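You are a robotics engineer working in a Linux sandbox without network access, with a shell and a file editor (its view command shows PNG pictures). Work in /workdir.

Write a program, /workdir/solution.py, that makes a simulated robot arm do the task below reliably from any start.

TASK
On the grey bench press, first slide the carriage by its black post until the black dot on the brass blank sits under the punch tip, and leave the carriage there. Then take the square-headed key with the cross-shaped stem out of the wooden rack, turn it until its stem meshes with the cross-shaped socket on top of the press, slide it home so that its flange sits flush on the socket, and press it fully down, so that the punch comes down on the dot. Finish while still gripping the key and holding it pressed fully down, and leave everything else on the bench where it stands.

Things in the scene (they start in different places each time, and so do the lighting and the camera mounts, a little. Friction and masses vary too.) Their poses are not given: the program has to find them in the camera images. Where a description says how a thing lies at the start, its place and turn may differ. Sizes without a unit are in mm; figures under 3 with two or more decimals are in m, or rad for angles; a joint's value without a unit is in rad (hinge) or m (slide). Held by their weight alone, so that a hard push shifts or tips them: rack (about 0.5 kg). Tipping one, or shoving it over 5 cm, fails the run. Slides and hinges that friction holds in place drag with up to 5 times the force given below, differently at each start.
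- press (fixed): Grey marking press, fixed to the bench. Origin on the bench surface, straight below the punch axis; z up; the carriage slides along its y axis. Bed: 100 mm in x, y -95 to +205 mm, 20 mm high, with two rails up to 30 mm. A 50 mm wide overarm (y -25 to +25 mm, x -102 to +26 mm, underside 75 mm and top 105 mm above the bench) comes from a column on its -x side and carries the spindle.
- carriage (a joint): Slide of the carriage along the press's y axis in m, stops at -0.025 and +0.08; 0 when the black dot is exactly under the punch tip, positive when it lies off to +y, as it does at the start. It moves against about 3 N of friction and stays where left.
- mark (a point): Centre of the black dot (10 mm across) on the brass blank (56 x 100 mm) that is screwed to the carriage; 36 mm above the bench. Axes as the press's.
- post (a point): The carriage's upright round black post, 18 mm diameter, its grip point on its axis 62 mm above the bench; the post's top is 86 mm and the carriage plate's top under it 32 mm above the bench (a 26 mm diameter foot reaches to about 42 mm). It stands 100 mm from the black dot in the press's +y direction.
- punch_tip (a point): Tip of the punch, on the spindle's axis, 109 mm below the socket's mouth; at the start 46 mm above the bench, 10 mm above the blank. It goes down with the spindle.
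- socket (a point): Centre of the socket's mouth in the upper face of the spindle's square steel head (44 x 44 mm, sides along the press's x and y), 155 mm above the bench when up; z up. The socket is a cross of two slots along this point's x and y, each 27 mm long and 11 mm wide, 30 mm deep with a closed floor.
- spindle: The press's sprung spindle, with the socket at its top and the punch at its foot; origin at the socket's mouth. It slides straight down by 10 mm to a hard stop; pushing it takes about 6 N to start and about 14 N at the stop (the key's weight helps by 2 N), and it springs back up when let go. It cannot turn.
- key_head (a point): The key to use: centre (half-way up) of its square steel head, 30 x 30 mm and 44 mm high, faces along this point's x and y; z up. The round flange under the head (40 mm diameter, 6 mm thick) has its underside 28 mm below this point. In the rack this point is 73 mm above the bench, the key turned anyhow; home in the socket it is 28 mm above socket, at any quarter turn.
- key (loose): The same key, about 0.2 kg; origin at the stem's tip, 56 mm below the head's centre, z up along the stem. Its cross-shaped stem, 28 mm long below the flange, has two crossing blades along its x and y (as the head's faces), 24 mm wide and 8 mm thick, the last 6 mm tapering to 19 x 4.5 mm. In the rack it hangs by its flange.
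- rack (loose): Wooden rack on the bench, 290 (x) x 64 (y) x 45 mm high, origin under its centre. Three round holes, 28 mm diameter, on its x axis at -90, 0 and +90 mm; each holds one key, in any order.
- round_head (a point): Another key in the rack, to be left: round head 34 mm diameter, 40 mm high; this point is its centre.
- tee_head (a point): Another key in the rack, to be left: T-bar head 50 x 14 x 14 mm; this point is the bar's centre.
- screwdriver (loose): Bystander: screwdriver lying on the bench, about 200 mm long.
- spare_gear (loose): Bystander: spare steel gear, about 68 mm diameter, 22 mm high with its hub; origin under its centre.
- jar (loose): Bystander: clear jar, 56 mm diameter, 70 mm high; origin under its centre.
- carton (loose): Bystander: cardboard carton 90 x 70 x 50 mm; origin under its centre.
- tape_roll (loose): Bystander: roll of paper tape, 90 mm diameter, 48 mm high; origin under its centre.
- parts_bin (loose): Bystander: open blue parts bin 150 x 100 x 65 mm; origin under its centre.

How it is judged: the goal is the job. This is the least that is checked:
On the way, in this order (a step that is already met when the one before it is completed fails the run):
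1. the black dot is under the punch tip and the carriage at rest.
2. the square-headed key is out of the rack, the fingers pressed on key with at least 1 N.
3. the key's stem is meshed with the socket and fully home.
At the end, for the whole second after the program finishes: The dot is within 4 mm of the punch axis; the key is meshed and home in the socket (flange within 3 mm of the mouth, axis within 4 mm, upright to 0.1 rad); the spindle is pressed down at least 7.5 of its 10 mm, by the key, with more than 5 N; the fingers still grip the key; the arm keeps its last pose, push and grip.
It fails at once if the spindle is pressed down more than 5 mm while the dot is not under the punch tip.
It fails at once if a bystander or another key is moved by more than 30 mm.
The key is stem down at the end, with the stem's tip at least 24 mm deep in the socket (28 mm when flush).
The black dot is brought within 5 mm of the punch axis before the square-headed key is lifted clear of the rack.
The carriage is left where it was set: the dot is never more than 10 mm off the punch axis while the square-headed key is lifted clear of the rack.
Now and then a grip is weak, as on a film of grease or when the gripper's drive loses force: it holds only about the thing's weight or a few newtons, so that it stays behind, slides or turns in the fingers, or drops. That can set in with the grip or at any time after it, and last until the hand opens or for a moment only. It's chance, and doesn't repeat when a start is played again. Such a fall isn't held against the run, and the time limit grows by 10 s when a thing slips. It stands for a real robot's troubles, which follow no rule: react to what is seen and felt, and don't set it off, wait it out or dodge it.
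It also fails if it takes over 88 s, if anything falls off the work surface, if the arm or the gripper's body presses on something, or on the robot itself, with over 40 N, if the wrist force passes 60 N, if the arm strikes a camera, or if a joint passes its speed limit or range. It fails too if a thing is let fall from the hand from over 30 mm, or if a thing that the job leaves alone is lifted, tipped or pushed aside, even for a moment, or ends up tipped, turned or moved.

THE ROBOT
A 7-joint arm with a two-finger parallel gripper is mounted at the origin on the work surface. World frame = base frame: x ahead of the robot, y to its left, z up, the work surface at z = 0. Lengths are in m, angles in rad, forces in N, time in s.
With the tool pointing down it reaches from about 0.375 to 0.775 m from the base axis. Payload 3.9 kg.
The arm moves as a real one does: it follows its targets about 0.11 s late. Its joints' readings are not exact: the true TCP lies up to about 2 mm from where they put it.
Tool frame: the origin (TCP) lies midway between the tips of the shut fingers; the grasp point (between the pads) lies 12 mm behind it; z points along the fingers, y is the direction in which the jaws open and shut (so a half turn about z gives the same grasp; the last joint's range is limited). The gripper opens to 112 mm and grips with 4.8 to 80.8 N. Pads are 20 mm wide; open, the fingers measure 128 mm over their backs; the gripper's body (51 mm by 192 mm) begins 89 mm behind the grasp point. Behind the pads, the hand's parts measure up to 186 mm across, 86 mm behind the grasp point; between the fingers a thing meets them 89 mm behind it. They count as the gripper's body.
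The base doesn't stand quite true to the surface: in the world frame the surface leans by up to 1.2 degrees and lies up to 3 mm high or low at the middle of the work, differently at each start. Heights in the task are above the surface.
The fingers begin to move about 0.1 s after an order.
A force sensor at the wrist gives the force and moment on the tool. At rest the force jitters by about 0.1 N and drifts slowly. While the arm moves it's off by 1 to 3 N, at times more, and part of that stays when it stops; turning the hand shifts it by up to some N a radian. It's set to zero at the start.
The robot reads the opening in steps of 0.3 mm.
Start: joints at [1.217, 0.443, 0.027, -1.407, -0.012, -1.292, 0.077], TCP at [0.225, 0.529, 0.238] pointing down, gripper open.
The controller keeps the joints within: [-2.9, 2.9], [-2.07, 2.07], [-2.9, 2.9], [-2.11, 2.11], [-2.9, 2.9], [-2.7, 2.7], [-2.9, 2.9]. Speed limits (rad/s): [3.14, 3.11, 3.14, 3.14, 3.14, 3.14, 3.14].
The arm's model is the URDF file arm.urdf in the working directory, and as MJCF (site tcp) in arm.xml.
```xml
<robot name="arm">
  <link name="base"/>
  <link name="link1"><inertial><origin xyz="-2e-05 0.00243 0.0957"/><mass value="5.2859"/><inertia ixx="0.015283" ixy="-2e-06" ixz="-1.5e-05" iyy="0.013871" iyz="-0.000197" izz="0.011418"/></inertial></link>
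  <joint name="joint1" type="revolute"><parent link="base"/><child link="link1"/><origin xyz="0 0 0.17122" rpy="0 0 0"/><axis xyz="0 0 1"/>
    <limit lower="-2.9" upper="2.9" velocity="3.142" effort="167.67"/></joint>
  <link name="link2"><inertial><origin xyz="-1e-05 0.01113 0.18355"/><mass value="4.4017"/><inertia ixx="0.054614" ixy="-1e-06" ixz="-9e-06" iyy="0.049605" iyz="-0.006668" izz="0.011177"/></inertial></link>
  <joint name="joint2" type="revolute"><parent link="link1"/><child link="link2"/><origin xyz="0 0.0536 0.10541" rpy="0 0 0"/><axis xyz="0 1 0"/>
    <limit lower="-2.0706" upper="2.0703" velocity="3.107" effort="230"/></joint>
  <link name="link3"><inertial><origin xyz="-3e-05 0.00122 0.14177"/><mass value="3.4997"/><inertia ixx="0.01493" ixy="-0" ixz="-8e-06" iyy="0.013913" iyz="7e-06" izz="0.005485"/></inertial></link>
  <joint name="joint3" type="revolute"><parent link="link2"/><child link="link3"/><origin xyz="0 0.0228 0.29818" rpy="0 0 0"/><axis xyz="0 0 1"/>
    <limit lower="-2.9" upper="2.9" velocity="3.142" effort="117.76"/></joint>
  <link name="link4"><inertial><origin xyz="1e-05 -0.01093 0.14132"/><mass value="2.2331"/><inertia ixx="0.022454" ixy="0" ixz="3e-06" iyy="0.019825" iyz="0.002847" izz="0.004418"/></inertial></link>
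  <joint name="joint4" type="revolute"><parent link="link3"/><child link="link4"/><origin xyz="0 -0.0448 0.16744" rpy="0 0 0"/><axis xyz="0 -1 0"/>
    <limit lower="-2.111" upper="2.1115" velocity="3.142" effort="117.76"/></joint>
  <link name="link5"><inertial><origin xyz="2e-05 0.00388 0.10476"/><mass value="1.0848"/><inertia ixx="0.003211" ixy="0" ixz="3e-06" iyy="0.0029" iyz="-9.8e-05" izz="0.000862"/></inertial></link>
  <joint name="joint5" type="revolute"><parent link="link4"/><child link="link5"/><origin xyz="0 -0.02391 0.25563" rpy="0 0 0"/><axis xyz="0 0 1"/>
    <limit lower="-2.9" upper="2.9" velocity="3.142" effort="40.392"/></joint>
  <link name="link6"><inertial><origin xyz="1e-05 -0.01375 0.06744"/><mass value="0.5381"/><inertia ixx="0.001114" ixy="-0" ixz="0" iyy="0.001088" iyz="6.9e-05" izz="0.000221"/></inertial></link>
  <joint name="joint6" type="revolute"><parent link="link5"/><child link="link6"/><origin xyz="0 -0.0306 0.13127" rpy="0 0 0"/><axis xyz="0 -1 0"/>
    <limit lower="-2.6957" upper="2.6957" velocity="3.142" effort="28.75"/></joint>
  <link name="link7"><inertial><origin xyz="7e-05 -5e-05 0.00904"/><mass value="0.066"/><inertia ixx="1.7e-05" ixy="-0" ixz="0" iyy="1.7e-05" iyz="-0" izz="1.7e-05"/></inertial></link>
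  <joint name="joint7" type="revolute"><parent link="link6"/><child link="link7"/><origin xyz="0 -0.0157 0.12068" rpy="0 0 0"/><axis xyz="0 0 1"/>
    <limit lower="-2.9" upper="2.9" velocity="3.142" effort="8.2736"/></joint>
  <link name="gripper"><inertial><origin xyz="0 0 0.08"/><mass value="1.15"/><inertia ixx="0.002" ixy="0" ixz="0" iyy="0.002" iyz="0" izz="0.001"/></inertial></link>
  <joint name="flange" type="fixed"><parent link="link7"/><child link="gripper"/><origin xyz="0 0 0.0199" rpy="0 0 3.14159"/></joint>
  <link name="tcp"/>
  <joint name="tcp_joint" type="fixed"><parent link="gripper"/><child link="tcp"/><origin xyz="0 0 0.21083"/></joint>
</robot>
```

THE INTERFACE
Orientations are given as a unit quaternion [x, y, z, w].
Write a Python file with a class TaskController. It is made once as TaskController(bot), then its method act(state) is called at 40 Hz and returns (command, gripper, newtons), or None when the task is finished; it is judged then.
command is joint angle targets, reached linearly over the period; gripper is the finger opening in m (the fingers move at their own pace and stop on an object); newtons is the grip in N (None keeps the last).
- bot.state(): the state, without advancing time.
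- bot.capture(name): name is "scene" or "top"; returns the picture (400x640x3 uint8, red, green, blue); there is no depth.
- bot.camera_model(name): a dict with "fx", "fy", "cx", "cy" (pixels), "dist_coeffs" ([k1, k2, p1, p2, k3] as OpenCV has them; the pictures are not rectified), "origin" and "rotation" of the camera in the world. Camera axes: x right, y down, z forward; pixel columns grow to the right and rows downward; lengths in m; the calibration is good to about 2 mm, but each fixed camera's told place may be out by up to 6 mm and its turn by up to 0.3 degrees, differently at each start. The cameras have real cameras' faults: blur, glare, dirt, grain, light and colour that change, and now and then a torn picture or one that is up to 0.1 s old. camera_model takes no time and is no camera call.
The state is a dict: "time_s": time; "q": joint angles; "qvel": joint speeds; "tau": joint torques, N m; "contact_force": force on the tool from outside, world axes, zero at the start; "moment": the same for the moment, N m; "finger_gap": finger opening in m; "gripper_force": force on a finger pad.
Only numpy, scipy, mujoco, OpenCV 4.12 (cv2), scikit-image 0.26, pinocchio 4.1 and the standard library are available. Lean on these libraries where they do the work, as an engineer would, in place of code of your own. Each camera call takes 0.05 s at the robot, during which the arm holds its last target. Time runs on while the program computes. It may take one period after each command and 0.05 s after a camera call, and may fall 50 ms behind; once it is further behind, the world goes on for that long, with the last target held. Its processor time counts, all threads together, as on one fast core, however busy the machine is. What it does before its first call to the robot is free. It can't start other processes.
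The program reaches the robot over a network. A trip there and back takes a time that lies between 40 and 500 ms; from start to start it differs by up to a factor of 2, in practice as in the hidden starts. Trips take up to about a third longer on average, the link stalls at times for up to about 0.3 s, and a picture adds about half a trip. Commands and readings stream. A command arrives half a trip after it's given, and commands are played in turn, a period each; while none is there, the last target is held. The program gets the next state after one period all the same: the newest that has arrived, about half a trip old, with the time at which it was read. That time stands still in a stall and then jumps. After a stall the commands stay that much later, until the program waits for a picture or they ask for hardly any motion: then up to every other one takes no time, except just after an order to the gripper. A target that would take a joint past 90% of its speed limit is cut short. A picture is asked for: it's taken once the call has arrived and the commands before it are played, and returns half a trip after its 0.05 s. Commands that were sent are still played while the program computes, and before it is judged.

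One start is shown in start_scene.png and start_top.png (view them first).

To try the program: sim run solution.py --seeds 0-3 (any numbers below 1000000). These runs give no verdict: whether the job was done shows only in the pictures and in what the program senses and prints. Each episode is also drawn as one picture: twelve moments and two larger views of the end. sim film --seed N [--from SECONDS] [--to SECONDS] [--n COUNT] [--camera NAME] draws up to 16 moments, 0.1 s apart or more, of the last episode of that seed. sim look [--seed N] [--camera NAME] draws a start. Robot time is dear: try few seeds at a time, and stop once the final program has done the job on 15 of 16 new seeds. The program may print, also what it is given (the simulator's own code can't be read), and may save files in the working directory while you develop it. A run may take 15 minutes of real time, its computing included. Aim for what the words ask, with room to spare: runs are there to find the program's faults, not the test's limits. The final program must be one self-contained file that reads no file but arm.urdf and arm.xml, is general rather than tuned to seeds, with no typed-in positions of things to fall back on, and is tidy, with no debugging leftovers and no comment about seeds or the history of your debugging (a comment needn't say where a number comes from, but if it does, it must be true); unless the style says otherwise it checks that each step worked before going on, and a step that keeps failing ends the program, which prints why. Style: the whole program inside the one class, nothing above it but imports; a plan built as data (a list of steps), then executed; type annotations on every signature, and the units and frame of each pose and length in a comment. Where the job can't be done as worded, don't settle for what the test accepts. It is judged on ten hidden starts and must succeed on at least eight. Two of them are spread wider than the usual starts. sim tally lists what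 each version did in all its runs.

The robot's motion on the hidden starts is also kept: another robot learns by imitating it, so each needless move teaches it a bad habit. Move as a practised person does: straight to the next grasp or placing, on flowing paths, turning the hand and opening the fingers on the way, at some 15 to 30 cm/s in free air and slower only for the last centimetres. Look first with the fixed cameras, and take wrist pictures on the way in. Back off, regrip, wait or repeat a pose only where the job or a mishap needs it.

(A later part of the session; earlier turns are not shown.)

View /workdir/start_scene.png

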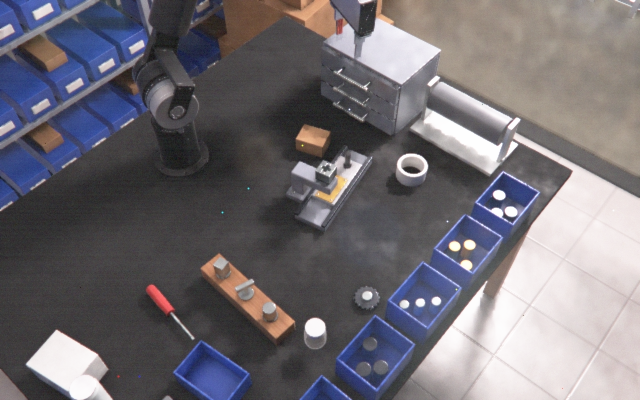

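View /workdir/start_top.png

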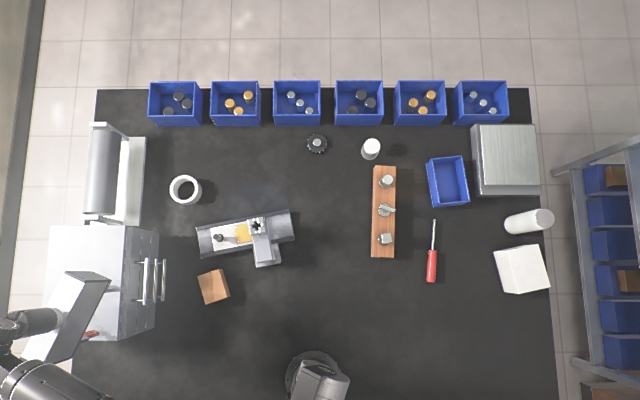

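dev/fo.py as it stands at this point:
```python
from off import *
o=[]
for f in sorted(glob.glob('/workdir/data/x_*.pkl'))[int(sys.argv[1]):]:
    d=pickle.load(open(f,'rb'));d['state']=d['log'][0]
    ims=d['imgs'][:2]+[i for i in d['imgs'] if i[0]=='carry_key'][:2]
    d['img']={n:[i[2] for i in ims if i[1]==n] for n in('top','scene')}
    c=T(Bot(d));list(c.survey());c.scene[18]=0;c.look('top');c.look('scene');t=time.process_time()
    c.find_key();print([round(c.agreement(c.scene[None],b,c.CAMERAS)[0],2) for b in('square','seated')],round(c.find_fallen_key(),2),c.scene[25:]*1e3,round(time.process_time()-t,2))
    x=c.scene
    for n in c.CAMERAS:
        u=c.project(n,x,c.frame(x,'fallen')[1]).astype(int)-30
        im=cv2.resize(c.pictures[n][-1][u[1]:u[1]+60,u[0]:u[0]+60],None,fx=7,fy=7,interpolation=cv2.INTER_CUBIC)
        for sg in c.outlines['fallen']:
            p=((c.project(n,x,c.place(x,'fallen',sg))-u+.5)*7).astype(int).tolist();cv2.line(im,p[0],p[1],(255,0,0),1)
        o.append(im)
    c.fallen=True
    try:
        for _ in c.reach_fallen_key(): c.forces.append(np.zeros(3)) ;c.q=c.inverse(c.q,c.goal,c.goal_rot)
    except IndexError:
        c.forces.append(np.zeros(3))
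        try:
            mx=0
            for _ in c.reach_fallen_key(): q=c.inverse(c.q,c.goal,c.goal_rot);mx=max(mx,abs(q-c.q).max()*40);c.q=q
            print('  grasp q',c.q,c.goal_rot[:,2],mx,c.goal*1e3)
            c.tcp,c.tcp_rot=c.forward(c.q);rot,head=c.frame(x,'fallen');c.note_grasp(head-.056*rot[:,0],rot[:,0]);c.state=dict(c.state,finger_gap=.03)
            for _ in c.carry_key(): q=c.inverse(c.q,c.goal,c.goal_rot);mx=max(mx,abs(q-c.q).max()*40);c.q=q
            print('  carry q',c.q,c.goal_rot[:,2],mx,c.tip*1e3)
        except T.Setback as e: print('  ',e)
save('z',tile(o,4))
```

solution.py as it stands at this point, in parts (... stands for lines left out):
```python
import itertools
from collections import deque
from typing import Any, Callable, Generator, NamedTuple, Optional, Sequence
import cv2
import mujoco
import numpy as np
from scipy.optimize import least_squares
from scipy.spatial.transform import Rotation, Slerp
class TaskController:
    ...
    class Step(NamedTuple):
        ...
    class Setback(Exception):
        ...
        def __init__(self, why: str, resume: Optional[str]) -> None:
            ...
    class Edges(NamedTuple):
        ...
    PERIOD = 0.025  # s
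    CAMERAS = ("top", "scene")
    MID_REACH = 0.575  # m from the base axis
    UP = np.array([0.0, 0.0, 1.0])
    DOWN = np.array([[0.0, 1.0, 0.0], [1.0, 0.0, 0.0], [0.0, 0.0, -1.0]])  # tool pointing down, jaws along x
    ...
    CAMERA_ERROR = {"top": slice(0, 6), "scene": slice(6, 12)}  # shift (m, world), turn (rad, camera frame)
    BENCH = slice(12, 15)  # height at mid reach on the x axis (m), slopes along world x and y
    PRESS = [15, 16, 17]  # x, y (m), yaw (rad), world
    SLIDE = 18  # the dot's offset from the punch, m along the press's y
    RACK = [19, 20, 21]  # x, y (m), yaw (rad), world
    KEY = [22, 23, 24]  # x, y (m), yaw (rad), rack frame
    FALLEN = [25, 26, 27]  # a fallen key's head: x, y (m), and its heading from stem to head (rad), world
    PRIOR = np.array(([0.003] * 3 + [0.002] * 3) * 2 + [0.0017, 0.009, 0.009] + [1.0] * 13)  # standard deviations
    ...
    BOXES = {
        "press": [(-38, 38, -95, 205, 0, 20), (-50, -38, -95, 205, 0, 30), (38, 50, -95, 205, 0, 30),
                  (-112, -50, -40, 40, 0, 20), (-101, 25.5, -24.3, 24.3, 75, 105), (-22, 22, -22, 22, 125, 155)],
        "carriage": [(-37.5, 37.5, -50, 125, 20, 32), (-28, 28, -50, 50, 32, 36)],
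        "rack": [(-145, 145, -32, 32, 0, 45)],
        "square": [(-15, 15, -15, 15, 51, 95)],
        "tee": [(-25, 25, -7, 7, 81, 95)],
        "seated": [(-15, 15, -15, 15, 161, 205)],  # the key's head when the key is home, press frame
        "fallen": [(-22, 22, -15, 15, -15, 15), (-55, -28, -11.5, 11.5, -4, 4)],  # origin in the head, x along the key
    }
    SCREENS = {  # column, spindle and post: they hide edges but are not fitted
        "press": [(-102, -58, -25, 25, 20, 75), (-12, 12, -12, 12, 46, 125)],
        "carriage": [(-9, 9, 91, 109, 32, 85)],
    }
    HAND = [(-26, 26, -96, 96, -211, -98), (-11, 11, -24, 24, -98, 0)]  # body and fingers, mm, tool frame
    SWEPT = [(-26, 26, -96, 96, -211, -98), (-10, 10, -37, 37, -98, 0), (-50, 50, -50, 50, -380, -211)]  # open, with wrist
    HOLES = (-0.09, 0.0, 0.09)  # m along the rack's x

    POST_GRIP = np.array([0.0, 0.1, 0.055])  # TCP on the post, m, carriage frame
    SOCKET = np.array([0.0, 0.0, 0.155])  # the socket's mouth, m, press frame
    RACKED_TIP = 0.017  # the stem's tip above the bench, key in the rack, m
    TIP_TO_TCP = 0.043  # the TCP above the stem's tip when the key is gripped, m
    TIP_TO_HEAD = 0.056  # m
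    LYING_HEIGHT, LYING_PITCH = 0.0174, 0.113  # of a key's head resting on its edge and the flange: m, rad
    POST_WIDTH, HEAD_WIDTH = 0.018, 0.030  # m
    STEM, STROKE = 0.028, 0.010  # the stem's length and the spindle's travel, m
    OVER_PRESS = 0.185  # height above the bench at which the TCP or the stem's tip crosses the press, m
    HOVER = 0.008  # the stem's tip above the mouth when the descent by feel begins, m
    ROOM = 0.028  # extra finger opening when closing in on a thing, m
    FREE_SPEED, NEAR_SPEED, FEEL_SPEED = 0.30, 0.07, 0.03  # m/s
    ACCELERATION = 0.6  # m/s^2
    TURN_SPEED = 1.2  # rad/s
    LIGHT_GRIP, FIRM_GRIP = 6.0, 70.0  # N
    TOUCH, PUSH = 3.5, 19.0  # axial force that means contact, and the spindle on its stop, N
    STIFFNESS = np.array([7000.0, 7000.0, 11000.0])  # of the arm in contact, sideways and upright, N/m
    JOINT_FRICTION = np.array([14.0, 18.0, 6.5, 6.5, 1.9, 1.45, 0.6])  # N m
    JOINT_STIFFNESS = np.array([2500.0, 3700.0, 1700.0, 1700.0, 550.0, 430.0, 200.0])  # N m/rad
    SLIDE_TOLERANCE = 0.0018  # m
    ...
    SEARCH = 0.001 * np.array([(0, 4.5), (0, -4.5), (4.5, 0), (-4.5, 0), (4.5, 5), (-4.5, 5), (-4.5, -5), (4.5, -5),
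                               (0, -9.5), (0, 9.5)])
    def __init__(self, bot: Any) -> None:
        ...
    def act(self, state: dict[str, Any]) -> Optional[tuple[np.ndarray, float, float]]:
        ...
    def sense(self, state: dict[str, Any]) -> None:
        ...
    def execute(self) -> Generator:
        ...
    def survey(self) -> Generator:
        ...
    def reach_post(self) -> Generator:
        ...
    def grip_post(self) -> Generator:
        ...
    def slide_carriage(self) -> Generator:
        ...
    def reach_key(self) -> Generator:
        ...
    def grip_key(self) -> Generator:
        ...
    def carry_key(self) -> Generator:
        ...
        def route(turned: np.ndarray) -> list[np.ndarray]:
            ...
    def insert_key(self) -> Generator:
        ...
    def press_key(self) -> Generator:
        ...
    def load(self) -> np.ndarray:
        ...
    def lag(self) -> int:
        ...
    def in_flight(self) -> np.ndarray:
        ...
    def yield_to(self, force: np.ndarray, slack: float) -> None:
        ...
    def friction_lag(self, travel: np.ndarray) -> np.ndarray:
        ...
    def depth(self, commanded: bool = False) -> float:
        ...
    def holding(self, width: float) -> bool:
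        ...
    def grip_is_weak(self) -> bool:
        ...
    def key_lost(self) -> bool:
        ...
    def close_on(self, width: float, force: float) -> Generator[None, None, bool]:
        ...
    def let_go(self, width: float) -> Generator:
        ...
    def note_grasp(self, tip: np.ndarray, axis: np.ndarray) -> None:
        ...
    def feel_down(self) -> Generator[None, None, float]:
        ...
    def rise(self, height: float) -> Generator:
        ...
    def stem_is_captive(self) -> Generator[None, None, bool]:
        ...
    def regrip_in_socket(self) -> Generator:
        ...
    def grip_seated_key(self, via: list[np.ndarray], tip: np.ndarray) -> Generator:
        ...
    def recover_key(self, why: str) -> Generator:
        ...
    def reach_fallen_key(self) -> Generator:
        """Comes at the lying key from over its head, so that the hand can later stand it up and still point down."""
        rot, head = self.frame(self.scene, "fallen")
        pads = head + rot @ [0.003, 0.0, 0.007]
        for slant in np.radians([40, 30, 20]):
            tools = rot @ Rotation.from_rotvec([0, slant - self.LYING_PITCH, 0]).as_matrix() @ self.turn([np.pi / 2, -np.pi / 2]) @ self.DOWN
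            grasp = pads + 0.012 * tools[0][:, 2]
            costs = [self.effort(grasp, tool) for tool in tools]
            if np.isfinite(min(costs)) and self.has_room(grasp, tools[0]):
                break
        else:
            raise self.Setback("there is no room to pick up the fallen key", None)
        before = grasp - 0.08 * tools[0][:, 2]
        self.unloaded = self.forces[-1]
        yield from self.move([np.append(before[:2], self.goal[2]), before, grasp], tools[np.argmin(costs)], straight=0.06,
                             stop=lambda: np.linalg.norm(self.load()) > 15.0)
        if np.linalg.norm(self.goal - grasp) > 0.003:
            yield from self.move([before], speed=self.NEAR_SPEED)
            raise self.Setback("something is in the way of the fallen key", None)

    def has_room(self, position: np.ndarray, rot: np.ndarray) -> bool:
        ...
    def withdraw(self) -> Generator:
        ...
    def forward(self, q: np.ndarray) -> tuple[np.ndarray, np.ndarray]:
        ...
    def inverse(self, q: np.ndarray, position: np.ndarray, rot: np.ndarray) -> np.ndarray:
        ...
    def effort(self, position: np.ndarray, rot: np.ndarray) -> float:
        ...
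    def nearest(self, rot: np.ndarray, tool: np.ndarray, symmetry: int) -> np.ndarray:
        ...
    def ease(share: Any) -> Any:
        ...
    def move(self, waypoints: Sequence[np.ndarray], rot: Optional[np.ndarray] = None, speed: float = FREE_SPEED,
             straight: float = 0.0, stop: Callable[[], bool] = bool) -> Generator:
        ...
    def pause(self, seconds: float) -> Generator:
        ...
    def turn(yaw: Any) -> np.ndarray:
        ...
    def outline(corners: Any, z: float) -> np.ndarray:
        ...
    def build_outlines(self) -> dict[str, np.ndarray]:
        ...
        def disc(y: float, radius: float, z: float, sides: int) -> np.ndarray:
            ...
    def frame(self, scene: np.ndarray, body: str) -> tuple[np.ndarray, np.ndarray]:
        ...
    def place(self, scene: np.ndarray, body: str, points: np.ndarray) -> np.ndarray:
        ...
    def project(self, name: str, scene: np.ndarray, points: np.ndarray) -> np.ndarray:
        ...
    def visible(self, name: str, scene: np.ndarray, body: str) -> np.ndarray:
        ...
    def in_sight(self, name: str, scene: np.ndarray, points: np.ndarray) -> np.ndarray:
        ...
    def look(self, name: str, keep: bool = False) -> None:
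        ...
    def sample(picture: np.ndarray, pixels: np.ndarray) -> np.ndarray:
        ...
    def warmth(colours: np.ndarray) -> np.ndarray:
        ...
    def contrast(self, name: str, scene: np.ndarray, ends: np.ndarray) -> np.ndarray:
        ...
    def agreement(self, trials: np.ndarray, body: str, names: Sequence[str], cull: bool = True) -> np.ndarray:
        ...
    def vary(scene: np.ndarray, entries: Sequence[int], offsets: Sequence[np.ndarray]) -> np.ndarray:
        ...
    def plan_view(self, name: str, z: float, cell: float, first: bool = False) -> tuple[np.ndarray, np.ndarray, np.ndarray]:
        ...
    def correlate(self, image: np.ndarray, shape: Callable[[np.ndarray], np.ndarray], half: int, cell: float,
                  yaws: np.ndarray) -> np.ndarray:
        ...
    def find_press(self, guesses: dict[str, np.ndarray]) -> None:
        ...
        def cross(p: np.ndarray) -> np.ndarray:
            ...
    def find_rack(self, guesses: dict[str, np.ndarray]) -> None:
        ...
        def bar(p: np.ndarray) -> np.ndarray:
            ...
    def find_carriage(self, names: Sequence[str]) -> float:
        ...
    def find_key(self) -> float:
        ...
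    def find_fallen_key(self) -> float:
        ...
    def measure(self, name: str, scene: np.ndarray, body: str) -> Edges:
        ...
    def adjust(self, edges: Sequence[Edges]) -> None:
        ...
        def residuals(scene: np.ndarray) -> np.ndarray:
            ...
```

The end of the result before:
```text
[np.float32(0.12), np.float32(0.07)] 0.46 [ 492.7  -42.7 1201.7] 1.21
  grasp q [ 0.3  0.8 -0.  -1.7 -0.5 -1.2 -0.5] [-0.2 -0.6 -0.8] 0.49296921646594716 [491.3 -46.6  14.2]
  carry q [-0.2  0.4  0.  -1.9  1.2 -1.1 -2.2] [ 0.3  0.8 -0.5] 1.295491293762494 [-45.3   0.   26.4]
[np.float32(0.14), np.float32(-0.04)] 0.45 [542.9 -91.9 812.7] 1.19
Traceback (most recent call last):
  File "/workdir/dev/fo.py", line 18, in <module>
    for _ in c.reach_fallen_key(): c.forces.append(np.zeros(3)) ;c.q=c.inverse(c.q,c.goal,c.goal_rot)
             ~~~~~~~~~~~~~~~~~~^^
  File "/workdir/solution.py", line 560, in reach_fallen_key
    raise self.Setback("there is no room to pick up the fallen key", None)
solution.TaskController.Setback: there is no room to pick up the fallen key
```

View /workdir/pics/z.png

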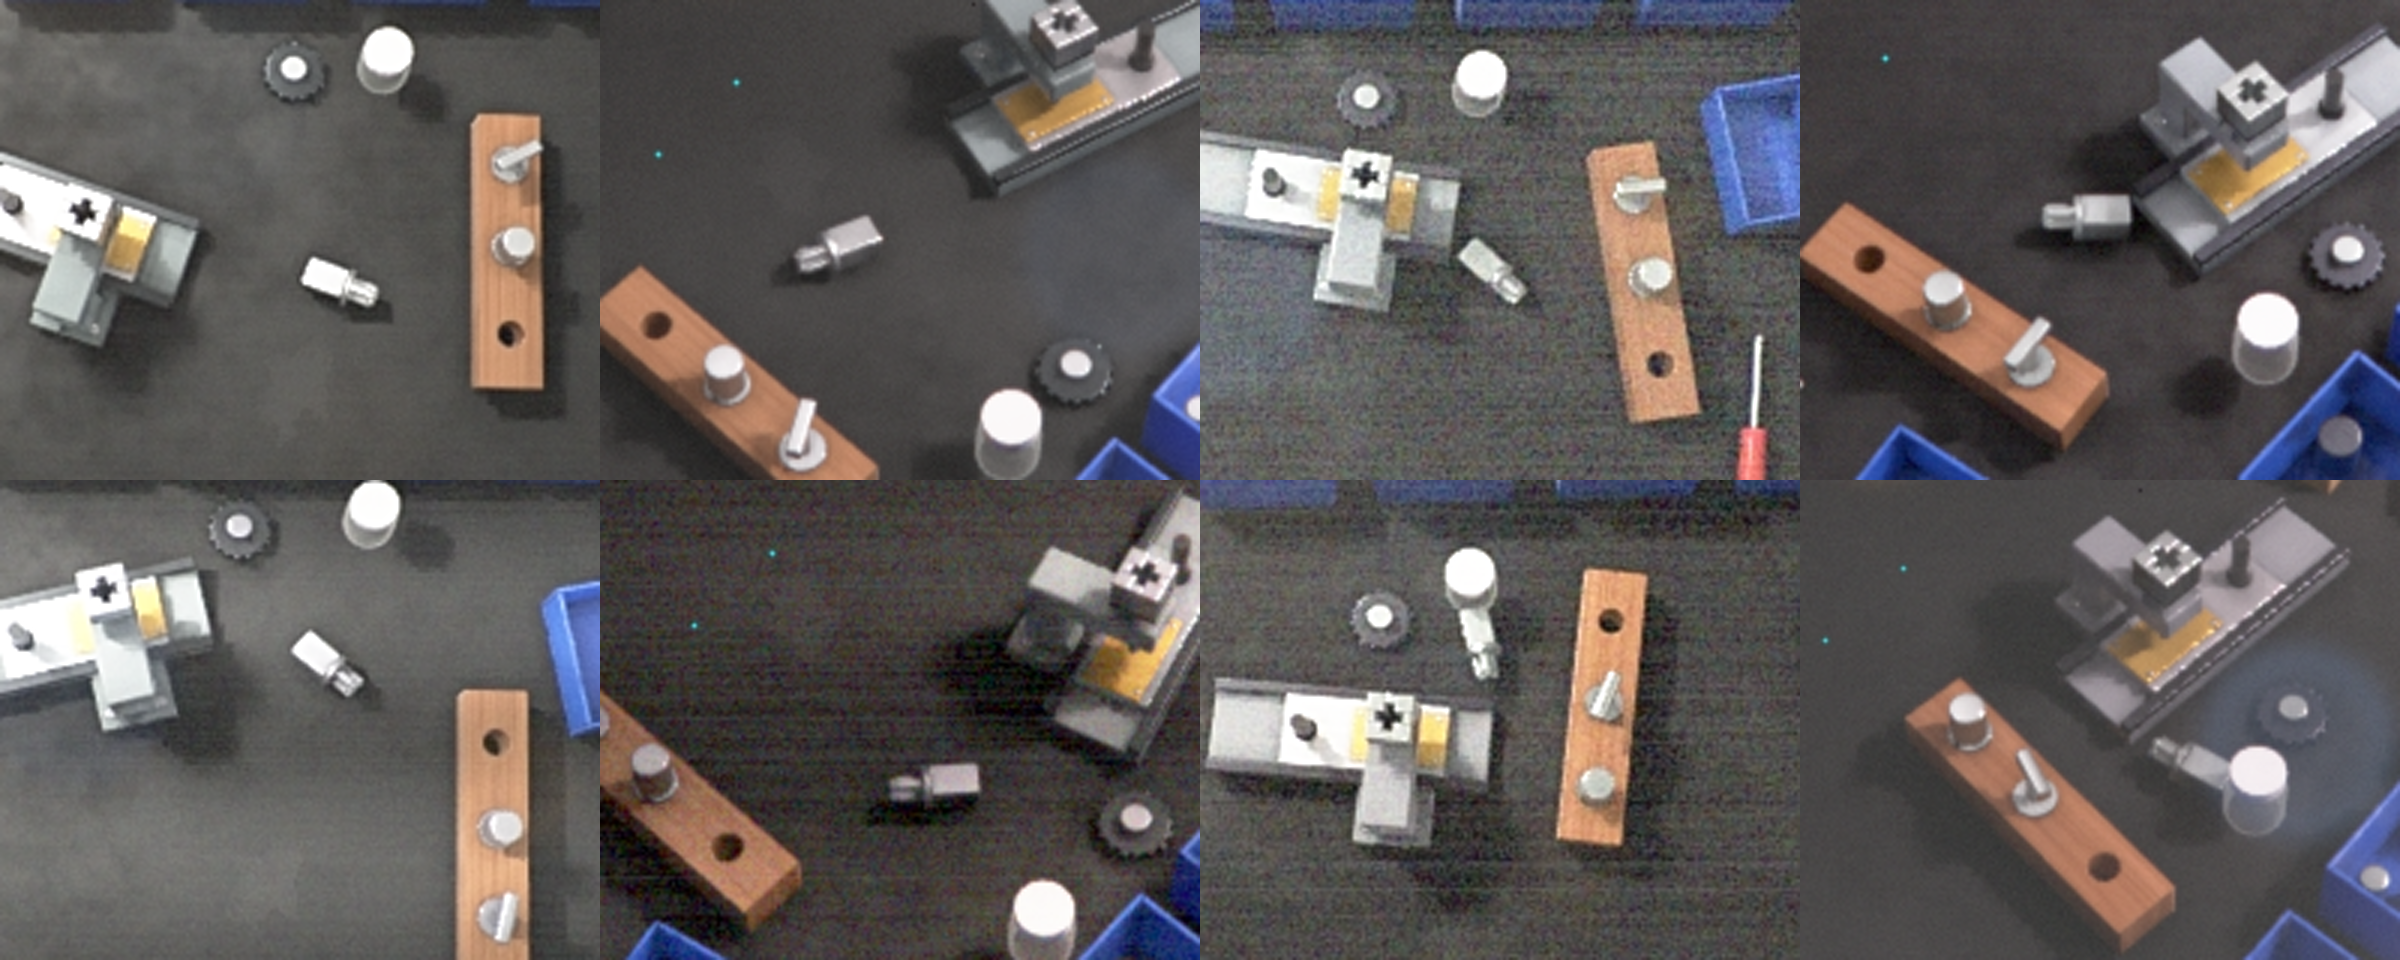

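```bash
cd /workdir; python - <<'E'
s=open('solution.py').read()
s=s.replace("np.radians([40, 30, 20])","np.radians([40, 30, 20, 10])").replace("(-10, 10, -37, 37, -98, 0)","(-10, 10, -32, 32, -98, 0)")
s=s.replace('''        self.unloaded = self.forces[-1]
        yield from self.move([np.append(before''','''        self.unloaded, self.opening = self.forces[-1], self.HEAD_WIDTH + 0.018
        yield from self.move([np.append(before''')
open('solution.py','w').write(s)
s=open('dev/fo.py').read()
s=s.replace("        for _ in c.reach_fallen_key(): c.forces.append(np.zeros(3)) ;c.q=c.inverse(c.q,c.goal,c.goal_rot)\n","        raise IndexError\n")
open('dev/fo.py','w').write(s)
E
cd dev; OMP_NUM_THREADS=1 OPENBLAS_NUM_THREADS=1 python fo.py -4
```

View /workdir/pics/z.png

```text
[np.float32(0.12), np.float32(0.07)] 0.46 [ 492.7  -42.7 1201.7] 1.23
  grasp q [ 0.3  0.8 -0.  -1.7 -0.5 -1.2 -0.5] [-0.2 -0.6 -0.8] 0.49296921646594716 [491.3 -46.6  14.2]
  carry q [-0.2  0.4  0.  -1.9  1.2 -1.1 -2.2] [ 0.3  0.8 -0.5] 1.295491293762494 [-45.3   0.   26.4]
[np.float32(0.14), np.float32(-0.04)] 0.45 [542.9 -91.9 812.7] 1.18
  grasp q [-0.   0.7 -0.  -1.6 -0.1 -0.9 -0.7] [-0.1 -0.1 -1. ] 0.6180235769363129 [544.2 -90.7  13.1]
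  carry q [-0.5  1.   0.1 -1.4  1.3 -1.7 -2.3] [ 0.2  1.  -0.1] 1.3660692273531971 [-58.5  -0.   -1.4]
[np.float32(0.13), np.float32(-0.11)] 0.48 [601.3 -68.6 852.7] 1.43
  grasp q [ 0.2  1.1  0.  -1.  -0.4 -1.6 -0.5] [-0.4 -0.5 -0.8] 0.8190584594351558 [598.6 -71.5  16.8]
  carry q [-0.2  0.9  0.1 -1.   0.8 -1.7 -2.1] [-0.2  0.8 -0.6] 1.0747777011043258 [-45.3  -0.   26.4]
[np.float32(0.06), np.float32(0.04)] 0.36 [649.9  16.5 214.5] 1.57
  grasp q [-0.4  1.4  1.5 -0.9 -1.2 -2.2  0.4] [-0.5 -0.1 -0.9] 2.400000000000002 [647.8  16.2  14. ]
  carry q [-1.4  1.1  1.7 -2.   0.  -0.9 -1.3] [ 0.1  0.9 -0.4] 2.400000000000002 [-51.3  -0.   18. ]
```

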